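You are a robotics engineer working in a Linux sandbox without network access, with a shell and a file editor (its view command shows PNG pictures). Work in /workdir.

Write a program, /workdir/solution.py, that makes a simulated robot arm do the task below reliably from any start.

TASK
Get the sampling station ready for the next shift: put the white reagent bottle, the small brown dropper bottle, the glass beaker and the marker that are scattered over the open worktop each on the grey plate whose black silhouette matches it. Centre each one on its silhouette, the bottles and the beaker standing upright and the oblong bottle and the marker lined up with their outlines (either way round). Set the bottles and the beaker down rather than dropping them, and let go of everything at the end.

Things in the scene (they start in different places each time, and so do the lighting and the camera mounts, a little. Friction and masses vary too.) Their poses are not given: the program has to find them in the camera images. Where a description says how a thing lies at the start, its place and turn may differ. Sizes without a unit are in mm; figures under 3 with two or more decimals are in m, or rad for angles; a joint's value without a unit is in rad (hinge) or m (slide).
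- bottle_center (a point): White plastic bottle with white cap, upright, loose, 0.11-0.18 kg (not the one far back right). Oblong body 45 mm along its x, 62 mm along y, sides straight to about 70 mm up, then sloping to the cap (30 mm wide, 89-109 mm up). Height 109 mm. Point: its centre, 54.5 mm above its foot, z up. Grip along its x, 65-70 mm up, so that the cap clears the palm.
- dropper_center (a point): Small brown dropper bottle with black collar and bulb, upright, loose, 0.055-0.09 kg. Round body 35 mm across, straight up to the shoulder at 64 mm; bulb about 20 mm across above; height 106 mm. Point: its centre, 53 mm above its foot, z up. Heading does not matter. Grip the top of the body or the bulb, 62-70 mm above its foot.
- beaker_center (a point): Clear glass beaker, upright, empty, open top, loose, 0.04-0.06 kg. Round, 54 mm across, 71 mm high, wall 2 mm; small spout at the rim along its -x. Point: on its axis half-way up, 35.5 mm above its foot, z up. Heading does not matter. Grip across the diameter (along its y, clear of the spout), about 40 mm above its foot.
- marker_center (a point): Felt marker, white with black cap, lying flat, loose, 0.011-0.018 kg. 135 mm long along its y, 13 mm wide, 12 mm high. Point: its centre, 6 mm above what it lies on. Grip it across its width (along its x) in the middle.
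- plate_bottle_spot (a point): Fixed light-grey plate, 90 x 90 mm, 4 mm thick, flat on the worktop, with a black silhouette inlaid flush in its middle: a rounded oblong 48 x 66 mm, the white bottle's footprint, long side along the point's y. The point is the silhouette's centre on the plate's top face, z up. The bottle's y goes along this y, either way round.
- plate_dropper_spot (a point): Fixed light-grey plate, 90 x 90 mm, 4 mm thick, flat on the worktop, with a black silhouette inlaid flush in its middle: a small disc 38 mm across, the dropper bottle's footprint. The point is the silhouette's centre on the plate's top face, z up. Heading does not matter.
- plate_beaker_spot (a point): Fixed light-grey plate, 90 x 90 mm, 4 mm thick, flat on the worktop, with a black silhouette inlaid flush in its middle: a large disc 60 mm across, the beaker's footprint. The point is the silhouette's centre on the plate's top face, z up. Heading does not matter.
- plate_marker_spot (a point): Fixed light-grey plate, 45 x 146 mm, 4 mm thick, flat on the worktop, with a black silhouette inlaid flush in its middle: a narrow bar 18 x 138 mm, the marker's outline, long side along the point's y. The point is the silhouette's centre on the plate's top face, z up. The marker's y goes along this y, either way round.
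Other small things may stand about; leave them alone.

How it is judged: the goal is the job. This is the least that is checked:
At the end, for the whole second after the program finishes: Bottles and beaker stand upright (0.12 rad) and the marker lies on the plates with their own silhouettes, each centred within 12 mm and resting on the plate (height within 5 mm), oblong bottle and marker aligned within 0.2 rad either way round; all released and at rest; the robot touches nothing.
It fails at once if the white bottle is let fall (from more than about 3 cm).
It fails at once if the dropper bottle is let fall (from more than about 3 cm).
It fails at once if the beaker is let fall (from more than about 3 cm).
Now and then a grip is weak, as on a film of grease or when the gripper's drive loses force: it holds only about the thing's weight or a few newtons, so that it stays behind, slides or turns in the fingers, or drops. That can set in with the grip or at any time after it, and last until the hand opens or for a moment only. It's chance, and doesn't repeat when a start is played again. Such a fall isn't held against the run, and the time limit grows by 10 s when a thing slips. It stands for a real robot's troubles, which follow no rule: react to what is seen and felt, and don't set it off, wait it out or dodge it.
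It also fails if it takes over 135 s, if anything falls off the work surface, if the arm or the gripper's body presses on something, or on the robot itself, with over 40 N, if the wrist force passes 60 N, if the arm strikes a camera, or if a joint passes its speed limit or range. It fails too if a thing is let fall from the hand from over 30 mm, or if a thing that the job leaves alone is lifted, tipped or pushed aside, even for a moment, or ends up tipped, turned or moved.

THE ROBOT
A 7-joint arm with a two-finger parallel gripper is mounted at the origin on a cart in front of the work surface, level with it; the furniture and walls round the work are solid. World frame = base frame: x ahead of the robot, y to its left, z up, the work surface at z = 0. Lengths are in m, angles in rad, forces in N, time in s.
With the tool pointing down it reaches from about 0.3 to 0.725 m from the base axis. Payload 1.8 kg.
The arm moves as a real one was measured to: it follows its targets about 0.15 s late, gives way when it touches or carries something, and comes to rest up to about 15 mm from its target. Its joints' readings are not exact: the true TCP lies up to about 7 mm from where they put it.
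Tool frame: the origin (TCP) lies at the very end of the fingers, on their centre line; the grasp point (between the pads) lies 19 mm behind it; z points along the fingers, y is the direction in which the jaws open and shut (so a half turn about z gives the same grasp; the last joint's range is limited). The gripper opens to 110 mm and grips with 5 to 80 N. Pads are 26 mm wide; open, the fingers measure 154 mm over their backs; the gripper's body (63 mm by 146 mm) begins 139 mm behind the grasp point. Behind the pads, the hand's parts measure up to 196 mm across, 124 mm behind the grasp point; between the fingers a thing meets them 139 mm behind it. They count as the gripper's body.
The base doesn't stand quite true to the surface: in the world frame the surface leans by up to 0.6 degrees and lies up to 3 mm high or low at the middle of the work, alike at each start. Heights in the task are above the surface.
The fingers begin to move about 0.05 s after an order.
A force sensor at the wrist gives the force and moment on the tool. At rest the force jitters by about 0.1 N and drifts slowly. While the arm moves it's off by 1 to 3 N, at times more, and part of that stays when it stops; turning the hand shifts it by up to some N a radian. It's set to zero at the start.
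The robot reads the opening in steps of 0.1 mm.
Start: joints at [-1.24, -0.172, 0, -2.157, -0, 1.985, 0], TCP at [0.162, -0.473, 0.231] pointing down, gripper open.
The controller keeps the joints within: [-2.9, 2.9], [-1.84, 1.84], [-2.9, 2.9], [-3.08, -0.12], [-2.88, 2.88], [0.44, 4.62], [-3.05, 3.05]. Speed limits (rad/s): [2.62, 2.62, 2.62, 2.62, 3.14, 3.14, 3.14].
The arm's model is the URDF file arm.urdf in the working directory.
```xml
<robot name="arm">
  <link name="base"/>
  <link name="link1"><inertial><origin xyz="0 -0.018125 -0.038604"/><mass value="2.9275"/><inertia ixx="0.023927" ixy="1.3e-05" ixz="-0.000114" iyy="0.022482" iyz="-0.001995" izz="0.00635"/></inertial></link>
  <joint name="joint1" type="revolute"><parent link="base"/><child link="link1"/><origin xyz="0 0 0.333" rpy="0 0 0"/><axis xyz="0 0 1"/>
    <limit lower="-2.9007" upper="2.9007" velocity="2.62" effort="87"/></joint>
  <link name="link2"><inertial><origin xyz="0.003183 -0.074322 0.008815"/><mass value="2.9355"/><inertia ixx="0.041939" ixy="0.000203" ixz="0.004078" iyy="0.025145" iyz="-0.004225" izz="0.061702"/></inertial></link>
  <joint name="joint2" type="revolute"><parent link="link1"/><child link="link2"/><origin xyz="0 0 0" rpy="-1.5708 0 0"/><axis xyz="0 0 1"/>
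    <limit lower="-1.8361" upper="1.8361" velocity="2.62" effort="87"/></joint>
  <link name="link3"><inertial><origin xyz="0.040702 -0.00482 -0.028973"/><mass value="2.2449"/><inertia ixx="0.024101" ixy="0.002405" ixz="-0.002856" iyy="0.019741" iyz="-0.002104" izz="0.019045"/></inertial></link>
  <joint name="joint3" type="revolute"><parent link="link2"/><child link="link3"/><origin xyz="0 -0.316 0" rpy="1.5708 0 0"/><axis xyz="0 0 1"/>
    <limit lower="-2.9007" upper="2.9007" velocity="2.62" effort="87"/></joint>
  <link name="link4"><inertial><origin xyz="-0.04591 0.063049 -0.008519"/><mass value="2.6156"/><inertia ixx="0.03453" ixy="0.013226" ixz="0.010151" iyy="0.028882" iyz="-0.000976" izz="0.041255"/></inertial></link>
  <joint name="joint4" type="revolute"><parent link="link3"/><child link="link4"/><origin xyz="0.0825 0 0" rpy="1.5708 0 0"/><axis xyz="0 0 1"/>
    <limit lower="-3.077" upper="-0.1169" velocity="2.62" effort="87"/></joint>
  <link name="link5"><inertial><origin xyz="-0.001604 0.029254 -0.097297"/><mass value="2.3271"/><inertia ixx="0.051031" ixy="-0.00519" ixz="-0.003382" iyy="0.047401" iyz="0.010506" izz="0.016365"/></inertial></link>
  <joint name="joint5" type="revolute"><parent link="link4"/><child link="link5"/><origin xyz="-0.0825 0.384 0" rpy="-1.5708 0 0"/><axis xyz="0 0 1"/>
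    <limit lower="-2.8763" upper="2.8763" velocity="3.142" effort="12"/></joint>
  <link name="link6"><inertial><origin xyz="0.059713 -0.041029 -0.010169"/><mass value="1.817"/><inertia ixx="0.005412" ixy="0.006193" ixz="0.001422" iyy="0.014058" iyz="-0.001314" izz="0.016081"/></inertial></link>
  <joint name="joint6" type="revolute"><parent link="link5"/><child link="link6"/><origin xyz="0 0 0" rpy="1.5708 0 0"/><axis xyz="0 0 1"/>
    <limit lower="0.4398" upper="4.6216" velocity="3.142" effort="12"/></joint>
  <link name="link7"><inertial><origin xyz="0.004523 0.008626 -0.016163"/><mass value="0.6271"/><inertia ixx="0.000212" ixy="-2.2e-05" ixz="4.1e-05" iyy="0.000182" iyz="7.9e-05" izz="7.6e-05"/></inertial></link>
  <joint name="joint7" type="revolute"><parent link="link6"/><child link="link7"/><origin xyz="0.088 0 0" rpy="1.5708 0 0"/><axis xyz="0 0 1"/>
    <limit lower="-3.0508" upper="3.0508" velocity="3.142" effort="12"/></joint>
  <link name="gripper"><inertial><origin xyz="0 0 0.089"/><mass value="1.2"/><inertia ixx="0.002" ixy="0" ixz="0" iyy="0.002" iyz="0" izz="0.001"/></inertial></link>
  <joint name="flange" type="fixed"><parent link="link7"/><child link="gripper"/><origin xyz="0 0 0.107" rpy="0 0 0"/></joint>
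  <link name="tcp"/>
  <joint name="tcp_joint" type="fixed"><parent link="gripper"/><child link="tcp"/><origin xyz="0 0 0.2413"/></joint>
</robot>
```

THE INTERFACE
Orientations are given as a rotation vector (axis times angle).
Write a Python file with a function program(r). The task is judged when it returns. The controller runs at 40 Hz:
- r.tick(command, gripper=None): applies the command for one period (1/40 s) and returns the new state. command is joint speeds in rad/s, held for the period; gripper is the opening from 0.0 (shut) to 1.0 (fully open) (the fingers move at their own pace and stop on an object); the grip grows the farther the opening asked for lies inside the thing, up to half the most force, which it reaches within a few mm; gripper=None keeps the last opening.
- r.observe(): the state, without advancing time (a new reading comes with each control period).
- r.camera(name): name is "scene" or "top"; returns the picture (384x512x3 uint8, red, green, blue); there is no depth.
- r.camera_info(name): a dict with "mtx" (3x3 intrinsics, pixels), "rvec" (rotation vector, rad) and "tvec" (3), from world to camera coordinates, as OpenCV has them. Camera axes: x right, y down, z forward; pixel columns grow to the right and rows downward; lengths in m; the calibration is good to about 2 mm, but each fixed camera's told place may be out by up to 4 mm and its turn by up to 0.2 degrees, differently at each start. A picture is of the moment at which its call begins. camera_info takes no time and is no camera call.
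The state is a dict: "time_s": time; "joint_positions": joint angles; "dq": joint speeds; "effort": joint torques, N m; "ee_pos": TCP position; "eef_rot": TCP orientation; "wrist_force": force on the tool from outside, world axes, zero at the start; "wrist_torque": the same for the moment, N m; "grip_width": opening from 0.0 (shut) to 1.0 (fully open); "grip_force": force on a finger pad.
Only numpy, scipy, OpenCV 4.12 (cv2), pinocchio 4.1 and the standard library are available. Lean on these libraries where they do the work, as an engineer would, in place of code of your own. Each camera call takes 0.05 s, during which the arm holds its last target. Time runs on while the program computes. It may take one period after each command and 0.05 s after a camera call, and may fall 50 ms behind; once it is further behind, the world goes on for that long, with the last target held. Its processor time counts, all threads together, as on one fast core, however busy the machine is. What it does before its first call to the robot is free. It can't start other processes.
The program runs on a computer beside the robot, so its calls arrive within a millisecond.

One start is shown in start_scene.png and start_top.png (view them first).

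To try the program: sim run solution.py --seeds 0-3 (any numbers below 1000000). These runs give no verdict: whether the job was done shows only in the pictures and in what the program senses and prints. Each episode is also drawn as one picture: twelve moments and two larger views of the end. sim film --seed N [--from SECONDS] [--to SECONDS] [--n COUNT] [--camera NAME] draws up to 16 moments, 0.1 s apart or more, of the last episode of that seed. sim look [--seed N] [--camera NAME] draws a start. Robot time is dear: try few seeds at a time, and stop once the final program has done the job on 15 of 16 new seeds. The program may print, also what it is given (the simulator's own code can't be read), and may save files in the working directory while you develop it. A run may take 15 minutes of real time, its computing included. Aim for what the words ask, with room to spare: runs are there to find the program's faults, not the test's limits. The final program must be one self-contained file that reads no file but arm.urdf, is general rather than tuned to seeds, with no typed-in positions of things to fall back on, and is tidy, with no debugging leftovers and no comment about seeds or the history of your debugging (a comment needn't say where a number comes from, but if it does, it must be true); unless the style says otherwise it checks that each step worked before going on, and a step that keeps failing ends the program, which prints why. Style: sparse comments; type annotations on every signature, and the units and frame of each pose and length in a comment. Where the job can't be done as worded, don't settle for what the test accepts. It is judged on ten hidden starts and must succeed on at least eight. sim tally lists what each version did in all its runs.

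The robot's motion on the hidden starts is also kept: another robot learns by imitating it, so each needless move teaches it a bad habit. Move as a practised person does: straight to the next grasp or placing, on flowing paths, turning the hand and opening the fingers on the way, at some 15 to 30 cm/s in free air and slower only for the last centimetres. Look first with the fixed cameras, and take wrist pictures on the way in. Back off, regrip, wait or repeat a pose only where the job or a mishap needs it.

View /workdir/start_scene.png

View /workdir/start_top.png

```bash
cd /workdir; ls -la; sim --help; sim run --help; sim look --help; nproc; python -V
```

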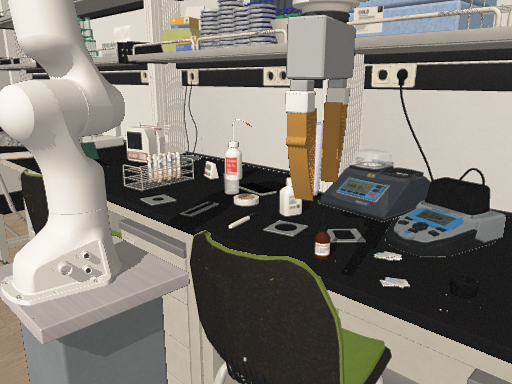

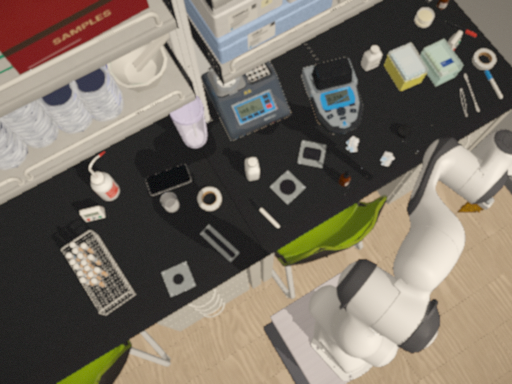

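```text
total 648
drwxr-xr-x  3 agent agent   4096 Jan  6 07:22 .
drwxr-xr-x 23 root  root    4096 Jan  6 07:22 ..
-rw-r--r--  1 agent agent   3548 Jan  1  1970 arm.urdf
drwxr-xr-x  2 agent agent   4096 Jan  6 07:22 pics
-rw-r--r--  1 agent agent 331508 Jan  1  1970 start_scene.png
-rw-r--r--  1 agent agent 314041 Jan  1  1970 start_top.png
usage: sim [-h] {run,look,film,tally} ...

positional arguments:
  {run,look,film,tally}

options:
  -h, --help            show this help message and exit
usage: sim run [-h] [--seeds SEEDS] [--film] program

positional arguments:
  program

options:
  -h, --help     show this help message and exit
  --seeds SEEDS
  --film
usage: sim look [-h] [--seed SEED] [--camera CAMERA]

options:
  -h, --help       show this help message and exit
  --seed SEED
  --camera CAMERA
4
Python 3.13.15
```

```bash
cd /workdir; ls pics; cat > cap.py <<'E'
import numpy as np, cv2, pickle, time, os
def program(r):
    d={}
    for n in ("scene","top"):
        d[n]=[r.camera(n) for _ in range(2)]; d[n+"_info"]=r.camera_info(n)
    d["s"]=r.observe()
    print(d["scene_info"],d["top_info"],d["s"])
    os.makedirs("data",exist_ok=True)
    k=len(os.listdir("data"))
    pickle.dump(d,open(f"data/{k:03d}.pkl","wb"))
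    print(k)
E
time sim run cap.py --seeds 0-1; ls data pics; time sim look --seed 2; ls pics; sim tally
```

```text
seed 0: ran (1.5 s)
  peaks (forces smoothed over 0.04 s; joint_speed as a share of its limit): {'wrist_N': 0.06, 'joint_speed': 0.0}
  printed:
    {'mtx': array([[427.3150695 ,   0.        , 252.36819597],
           [  0.        , 427.3150695 , 194.67400294],
           [  0.        ,   0.        ,   1.        ]]), 'rvec': array([ 1.71360443, -0.76118105,  0.54431832]), 'tvec': array([-0.35025971,  0.16585925,  0.90805036])} {'mtx': array([[515.88269738,   0.        , 258.86048249],
           [  0.        , 515.88269738, 190.19315759],
           [  0.        ,   0.        ,   1.        ]]), 'rvec': array([ 1.53267175, -2.52718598,  0.39888595]), 'tvec': array([0.25293448, 0.4533563 , 1.67424581])} {'time_s': 0.2, 'joint_positions': array([-1.24001343e+00, -1.67797585e-01, -8.56536142e-05, -2.15614659e+00,
           -2.71483129e-06,  1.98541462e+00, -5.39790446e-07]), 'dq': array([ 2.75044641e-04,  3.97649736e-04, -4.69290069e-04,  7.52905192e-05,
            6.04453727e-04, -6.92638175e-04, -3.39559091e-04]), 'effort': array([ -0.05059664, -28.02857465,  -0.23253664,  25.55361666,
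             0.74299313,   2.68917473,  -0.07977038]), 'ee_pos': array([ 0.16235493, -0.47291465,  0.22947397]), 'eef_rot': array([-2.55538942,  1.82450113,  0.00373847]), 'wrist_force': array([-0.21326538, -0.03248822, -0.22868453]), 'wrist_torque': array([0.00916451, 0.00670718, 0.00481918]), 'grip_force': 0.0, 'grip_width': 0.9998552036199095}
    1
seed 1: ran (1.5 s)
  peaks (forces smoothed over 0.04 s; joint_speed as a share of its limit): {'wrist_N': 0.06, 'joint_speed': 0.0}
  printed:
    {'mtx': array([[427.3150695 ,   0.        , 252.36819597],
           [  0.        , 427.3150695 , 194.67400294],
           [  0.        ,   0.        ,   1.        ]]), 'rvec': array([ 1.72745246, -0.74440576,  0.56624389]), 'tvec': array([-0.35679634,  0.16470342,  0.88537361])} {'mtx': array([[515.88269738,   0.        , 258.86048249],
           [  0.        , 515.88269738, 190.19315759],
           [  0.        ,   0.        ,   1.        ]]), 'rvec': array([ 1.44473901, -2.59055859,  0.3830817 ]), 'tvec': array([0.25402869, 0.4183628 , 1.67851044])} {'time_s': 0.2, 'joint_positions': array([-1.24003834e+00, -1.67801305e-01, -6.50152692e-05, -2.15617643e+00,
            1.38519409e-05,  1.98541487e+00,  1.72008020e-05]), 'dq': array([-8.78112879e-04, -3.30365767e-04, -7.35093748e-05, -1.52272026e-04,
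           -5.71563171e-05, -1.24090099e-04, -8.34753187e-04]), 'effort': array([ -0.05649929, -28.03135787,  -0.21352174,  25.56510955,
             0.72919322,   2.71463781,  -0.08571121]), 'ee_pos': array([ 0.16235287, -0.47290232,  0.22946178]), 'eef_rot': array([-2.55534297,  1.82452391,  0.00376083]), 'wrist_force': array([-0.06264895, -0.04645093, -0.19393727]), 'wrist_torque': array([ 0.00737952,  0.00113209, -0.00548095]), 'grip_force': 0.0, 'grip_width': 0.9998552036199095}
    0
2 run
data:
000.pkl
001.pkl

pics:
picture: /workdir/pics/look_1.png
look_1.png
version 1, cap.py: 2 runs, on seeds 0-1; peak wrist force 0 N, highest fall 0 mm, largest shift of a thing to be left alone 0 mm
The program as it stands hasn't run.

real	0m10.385s
user	0m0.040s
sys	0m0.012s

real	0m4.061s
user	0m0.030s
sys	0m0.004s
```

```bash
cd /workdir; mv data/001.pkl data/s0.pkl; mv data/000.pkl data/s1.pkl; cat > cap.py <<'E'
import numpy as np, cv2, pickle, time, os
def program(r):
    d={}
    for n in ("scene","top"):
        d[n]=[r.camera(n) for _ in range(3)]; d[n+"_info"]=r.camera_info(n)
    d["s"]=r.observe()
    k="%08d"%int(abs(d["top_info"]["tvec"][0])*1e8)
    pickle.dump(d,open(f"data/{k}.pkl","wb"))
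    print("KEY",k)
E
cat > ren.py <<'E'
import sys,re,os
s=None
for l in sys.stdin:
    m=re.match(r"seed (\d+)",l)
    if m: s=m.group(1)
    m=re.search(r"KEY (\d+)",l)
    if m: os.rename(f"data/{m.group(1)}.pkl",f"data/s{s}.pkl")
E
sim run cap.py --seeds 2-15 | python ren.py; ls data
cat > ortho.py <<'E'
import numpy as np, cv2, pickle, sys
def proj(info,P):
    R=cv2.Rodrigues(info['rvec'])[0]; c=P@R.T+info['tvec']; u=c@info['mtx'].T
    return u[...,:2]/u[...,2:]
def ortho(img,info,x0=.2,x1=.9,y0=-.55,y1=.55,res=.001,z=0):
    X,Y=np.meshgrid(np.arange(x1,x0,-res),np.arange(y1,y0,-res),indexing='ij')
    uv=proj(info,np.stack([X,Y,X*0+z],-1)).astype('f4')
    return cv2.remap(img,uv[...,0],uv[...,1],cv2.INTER_CUBIC)
if __name__=="__main__":
  for g in range(4):
    ims=[]
    for s in range(g*4,g*4+4):
        d=pickle.load(open(f"data/s{s}.pkl","rb"))
        o=ortho(d['top'][0],d['top_info'],res=.00125)
        for x in np.arange(.3,.9,.1):
            cv2.putText(o,"%.1f"%x,(0,int((.9-x)/.00125)),0,.4,(255,255,0))
        for y in np.arange(-.5,.55,.1):
            cv2.putText(o,"|%.1f"%y,(int((.55-y)/.00125),555),0,.4,(255,255,0))
        ims.append(o)
    cv2.imwrite(f"pics/o{g}.png",np.vstack([np.hstack(ims[:2]),np.hstack(ims[2:])])[...,::-1])
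E
python ortho.py
```

View /workdir/pics/o0.png

View /workdir/pics/o1.png

```text
s0.pkl
s1.pkl
s10.pkl
s11.pkl
s12.pkl
s13.pkl
s14.pkl
s15.pkl
s2.pkl
s3.pkl
s4.pkl
s5.pkl
s6.pkl
s7.pkl
s8.pkl
s9.pkl
```

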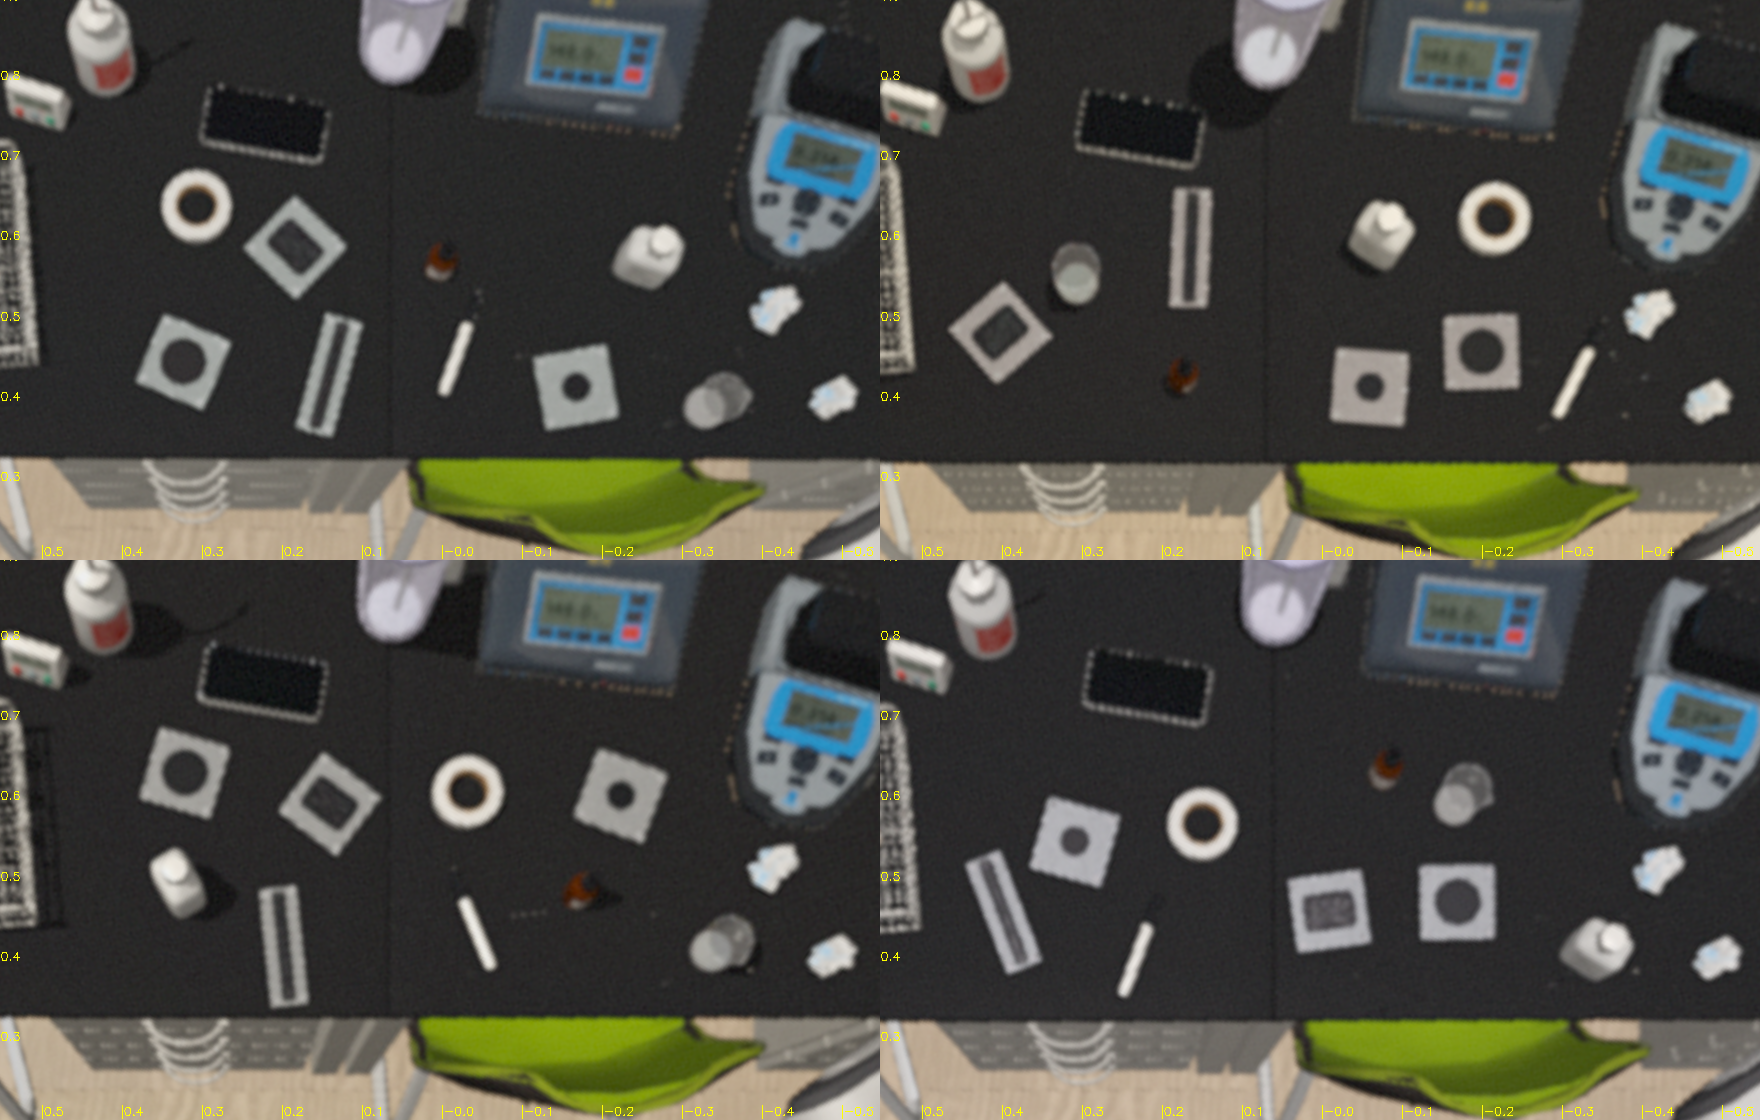

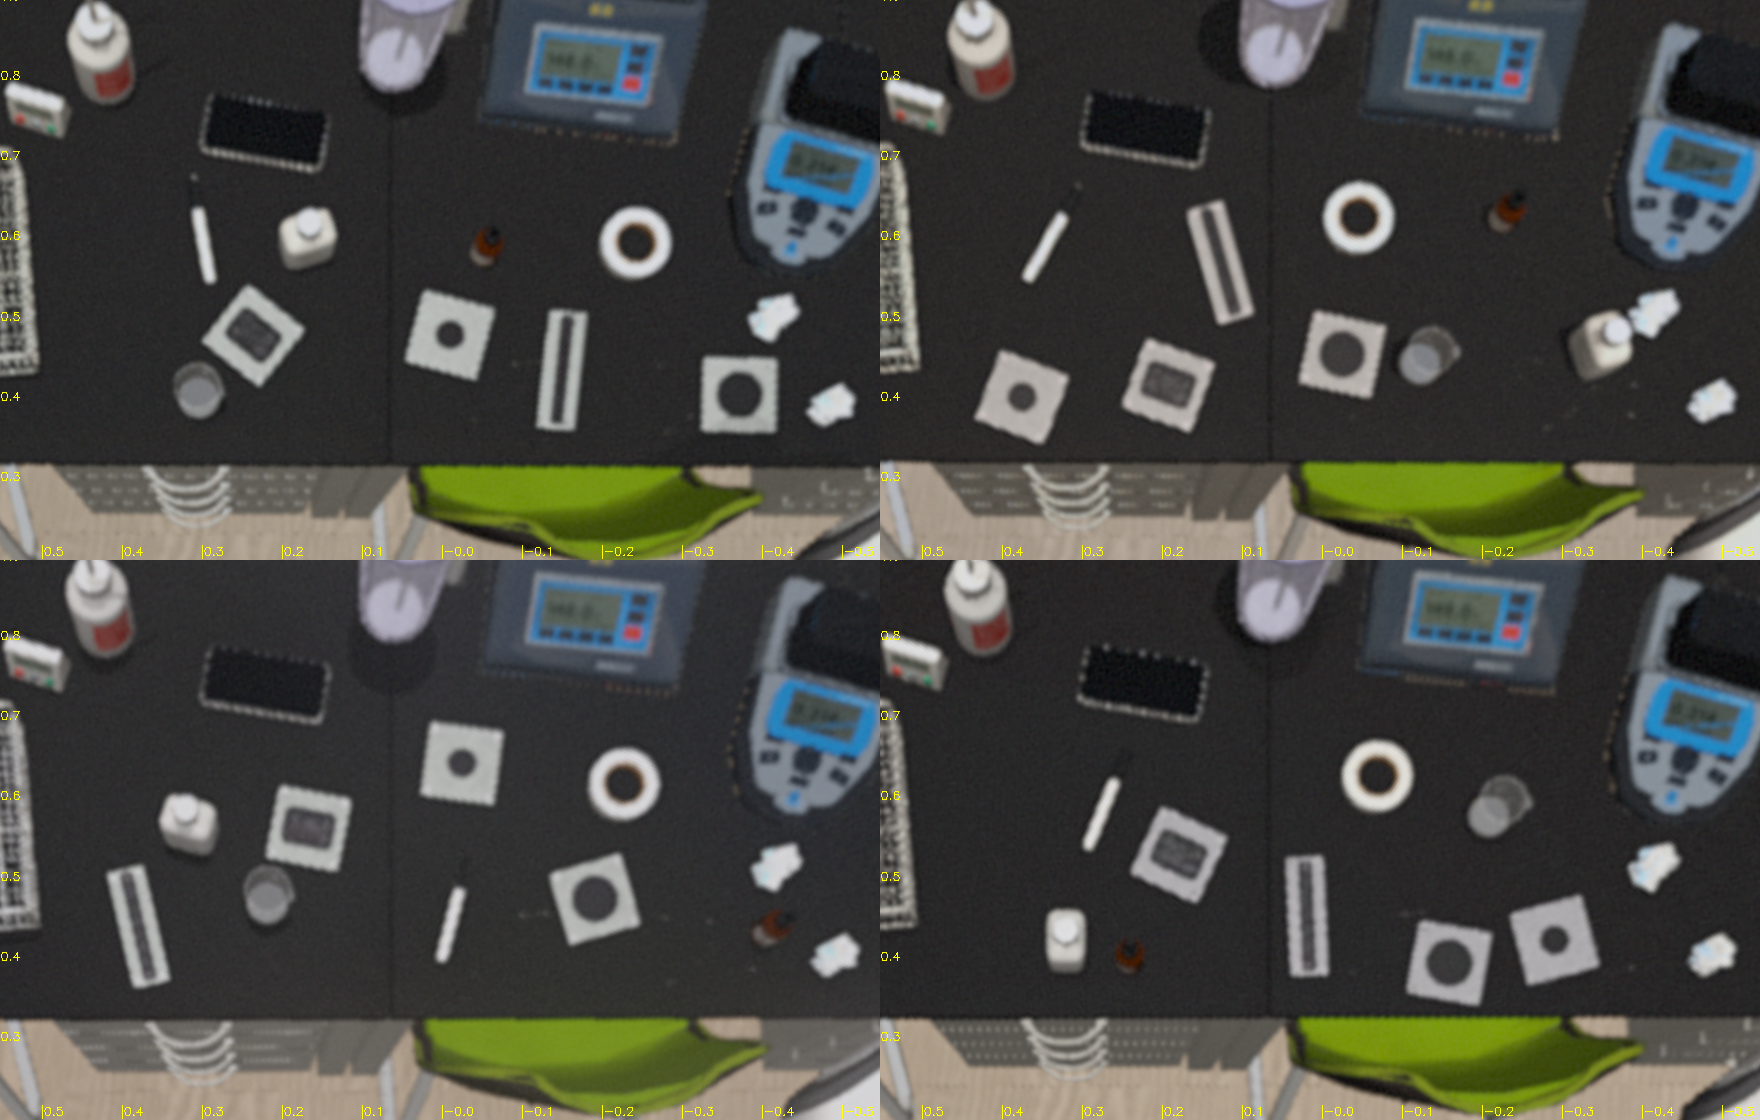

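View /workdir/pics/o2.png

View /workdir/pics/o3.png

```bash
cd /workdir; cat > v.py <<'E'
import numpy as np, cv2, pickle
ims=[]
for s in range(6):
    d=pickle.load(open(f"data/s{s}.pkl","rb"))
    im=d['scene'][0][130:300,100:440]
    im=(255*(im/255.)**.6).astype('u1')
    ims.append(cv2.resize(im,None,fx=2.7,fy=2.7,interpolation=cv2.INTER_CUBIC))
    for n in('scene','top'):
        i=d[n+'_info'];R=cv2.Rodrigues(i['rvec'])[0];print(n,(-R.T@i['tvec']).round(3),(d[n][0].astype(float)-d[n][1]).std().round(2),end=' ')
    print()
cv2.imwrite("pics/v.png",np.vstack([np.hstack(ims[i:i+2]) for i in(0,2,4)])[...,::-1])
E
python v.py
```

View /workdir/pics/v.png

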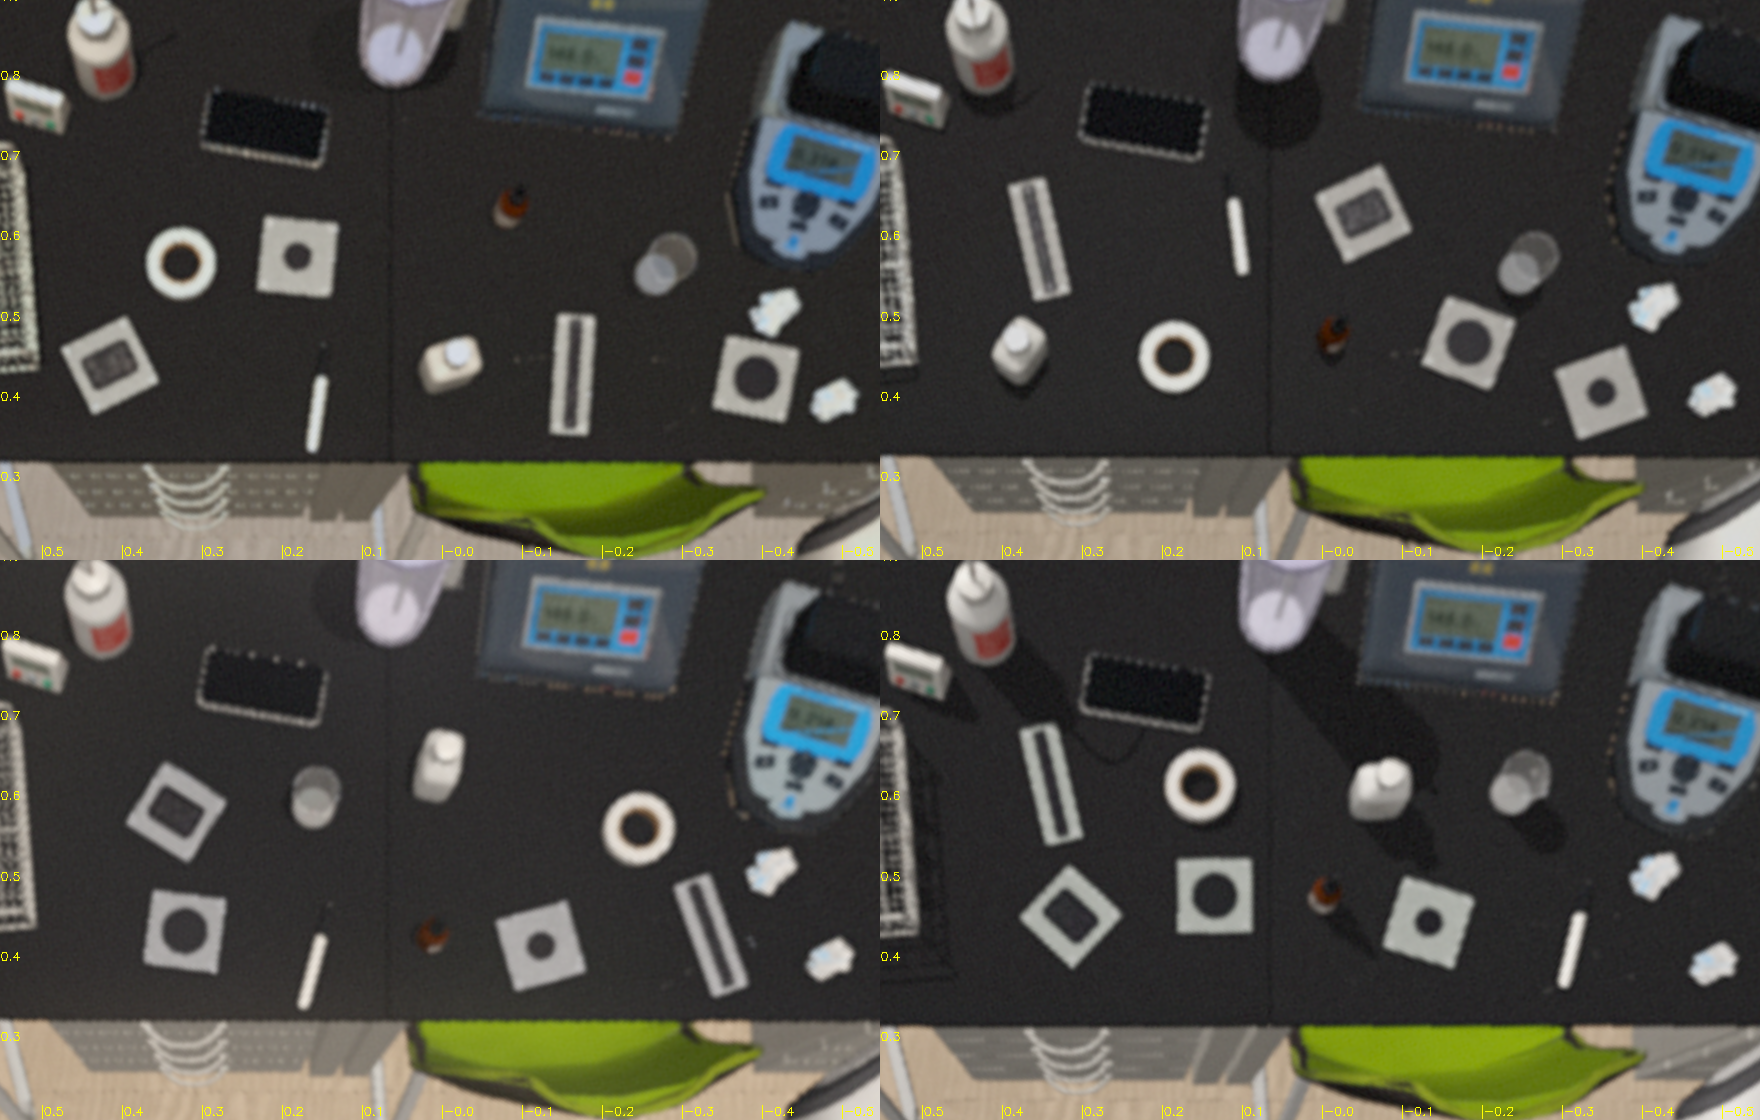

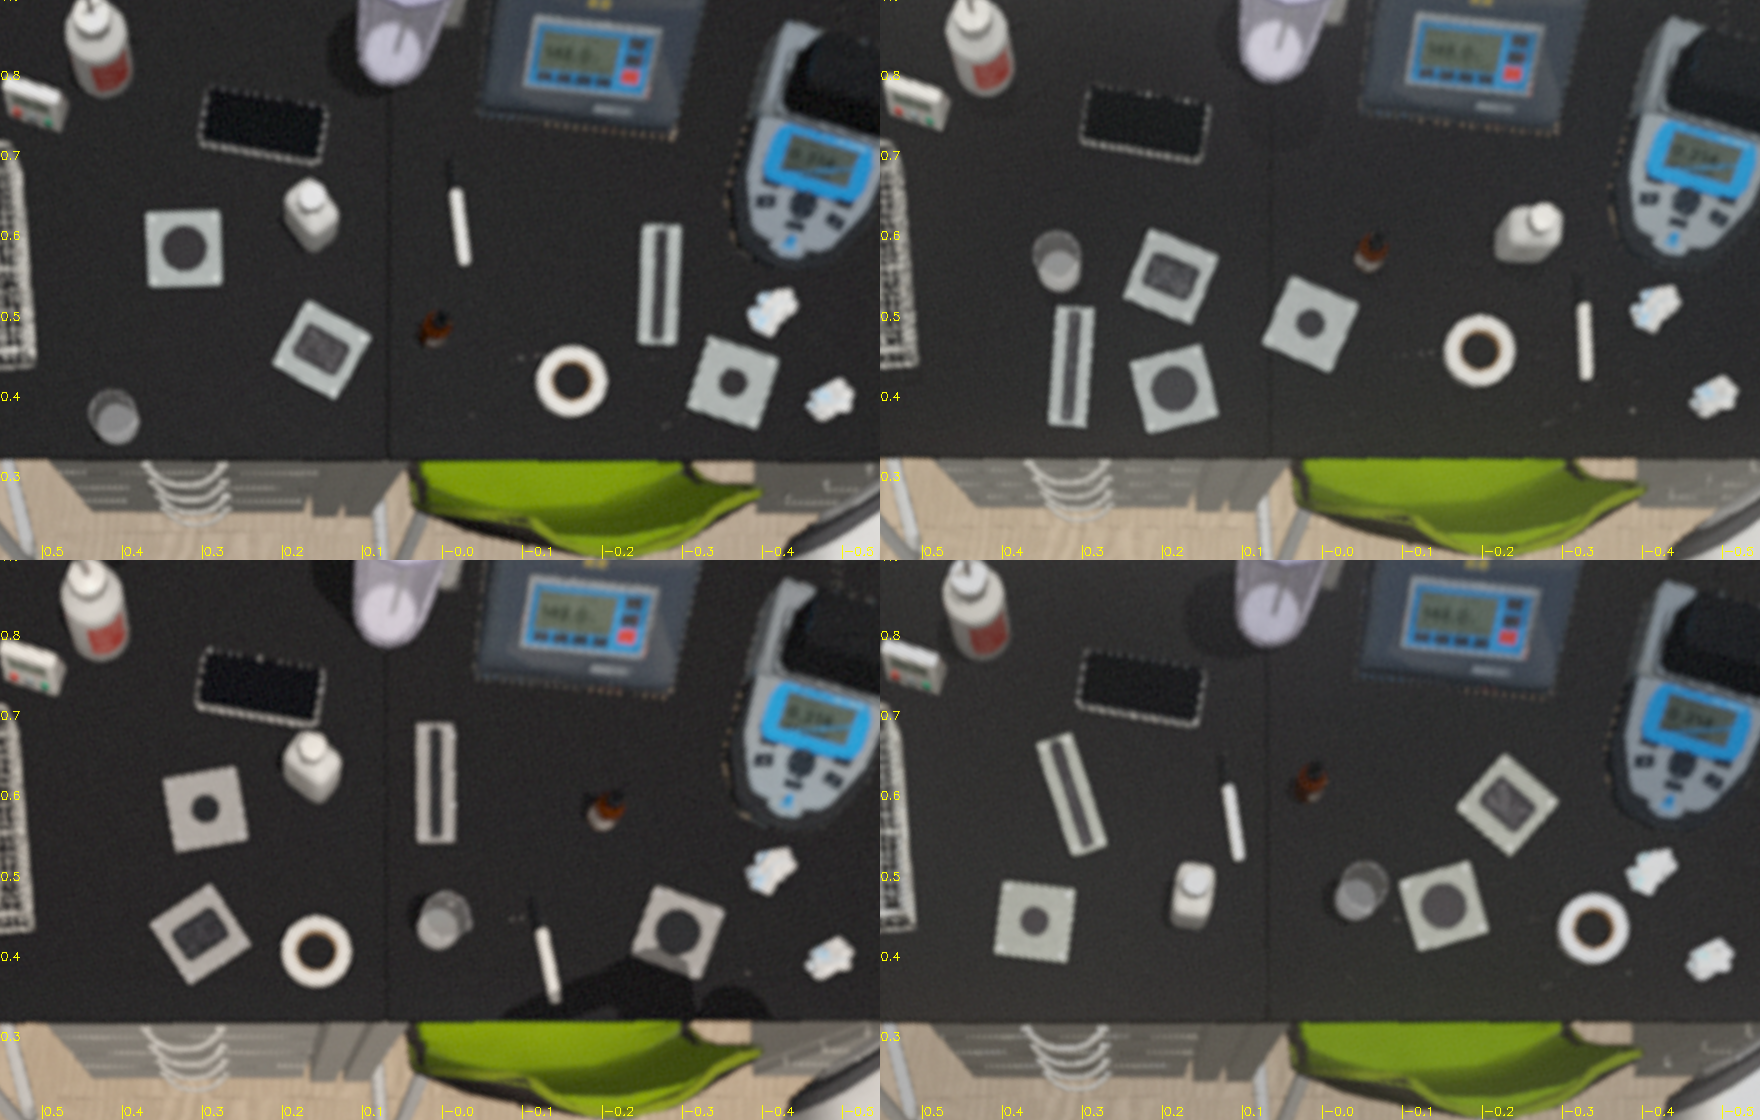

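```text
scene [-0.359 -0.832  0.392] 2.06 top [0.046 0.266 1.732] 1.97 
scene [-0.343 -0.814  0.397] 2.23 top [0.048 0.254 1.729] 1.99 
scene [-0.363 -0.834  0.403] 2.22 top [0.033 0.248 1.756] 2.03 
scene [-0.354 -0.823  0.407] 2.24 top [0.048 0.247 1.751] 1.94 
scene [-0.347 -0.811  0.417] 2.17 top [0.05  0.253 1.727] 2.07 
scene [-0.353 -0.806  0.394] 2.39 top [0.024 0.253 1.756] 2.06
```

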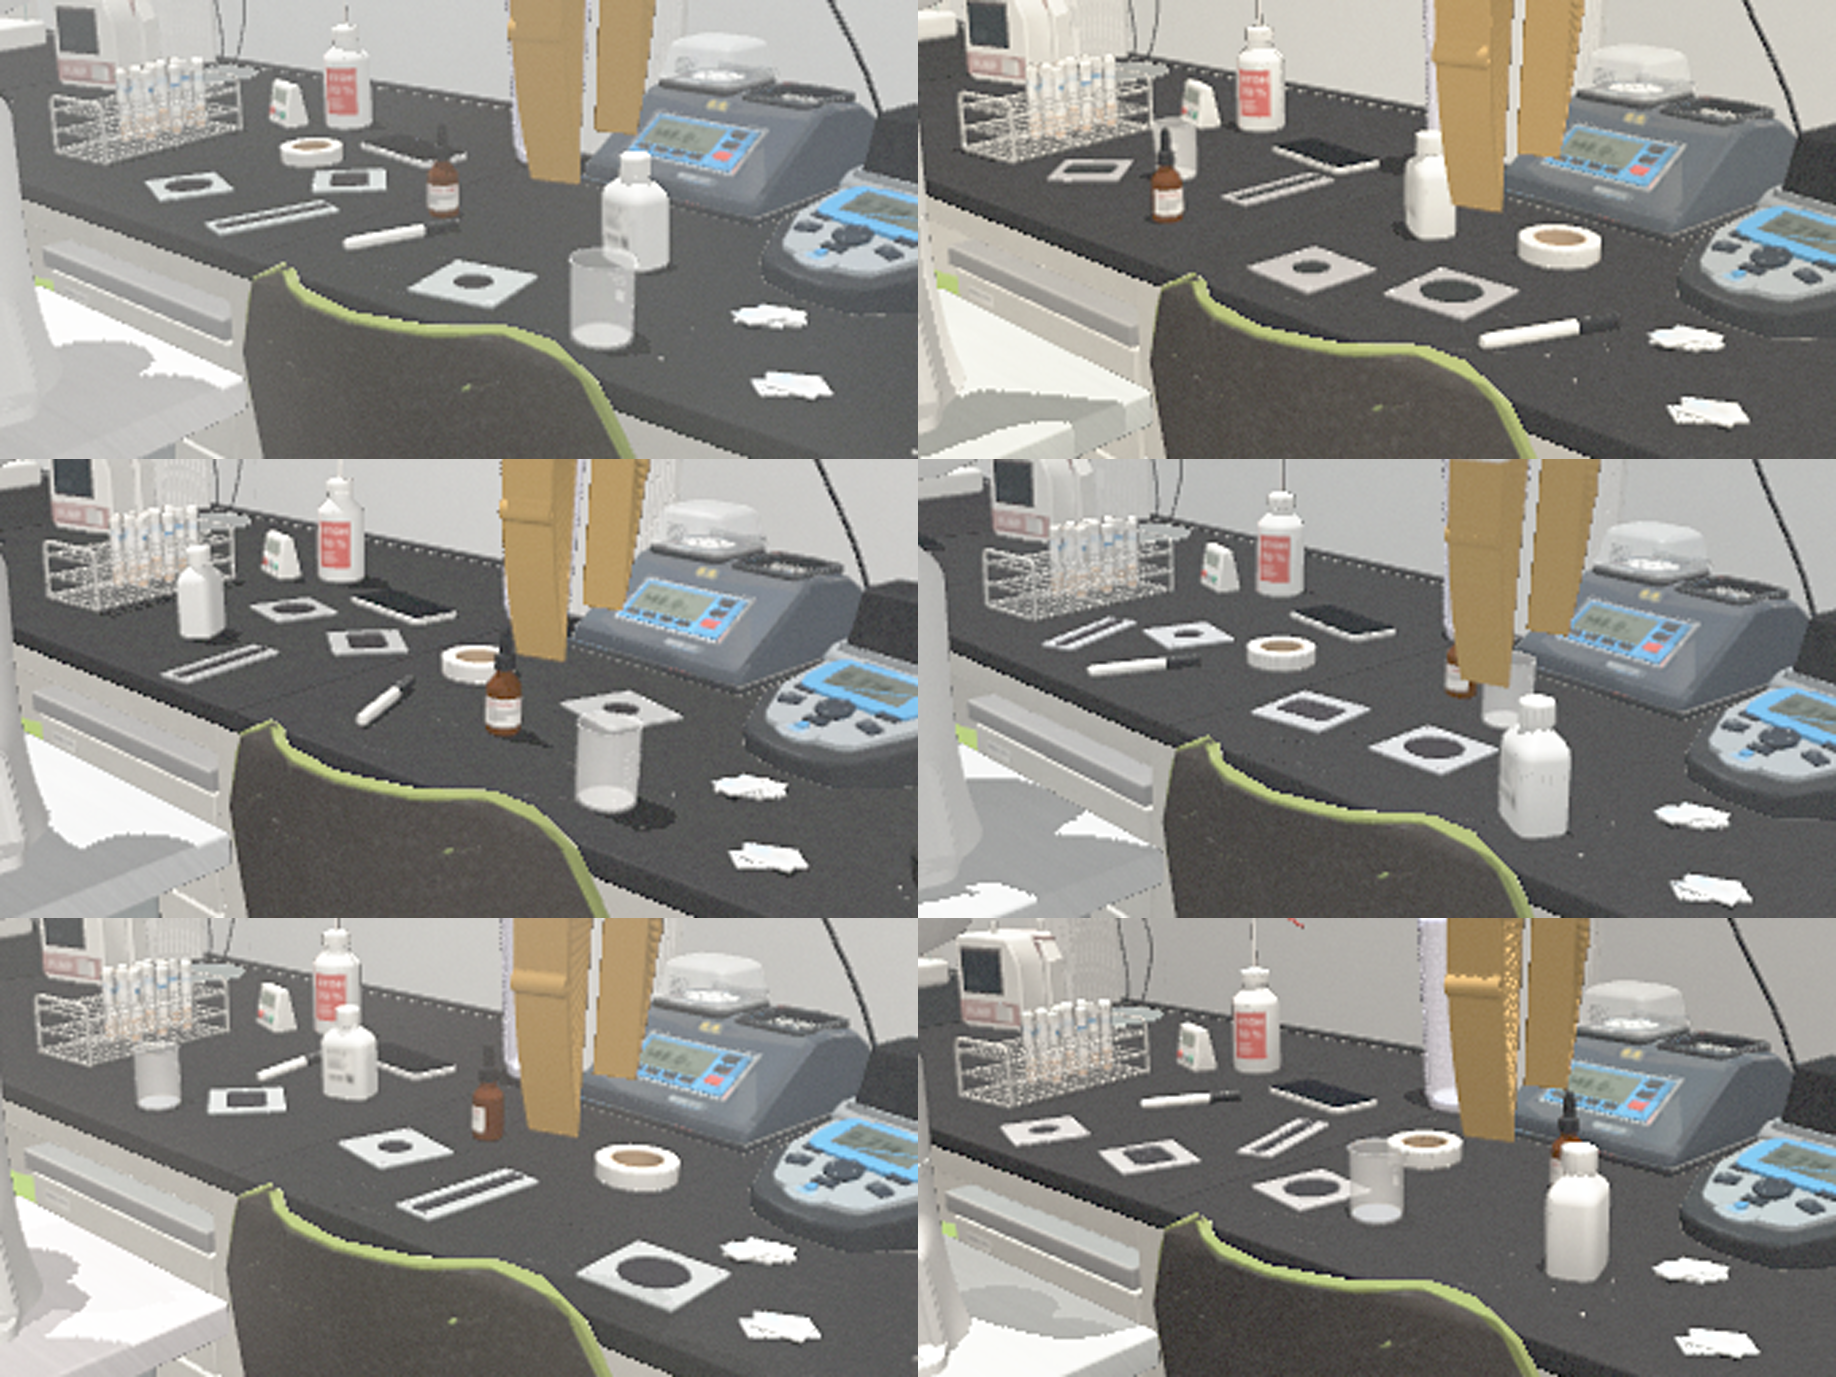

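```bash
cd /workdir; cat > v.py <<'E'
import numpy as np, cv2, pickle
from ortho import *
d=pickle.load(open(f"data/s0.pkl","rb"))
ims=[]
for n in('scene','top'):
    im=cv2.resize(d[n][0],None,fx=2,fy=2,interpolation=cv2.INTER_CUBIC)
    for x,z,c in[(.8,.45,(255,0,0)),(.9,.45,(0,255,0)),(.8,.5,(0,0,255)),(.32,0,(255,255,0)),(.3,.05,(255,0,255))]:
        p=(proj(d[n+'_info'],np.array([[x,-.6,z],[x,.8,z]]))*2+.5).astype(int)
        cv2.line(im,tuple(p[0].tolist()),tuple(p[1].tolist()),c,1)
    ims.append(im)
cv2.imwrite("pics/v.png",np.hstack(ims)[...,::-1])
E
python v.py
```

View /workdir/pics/v.png

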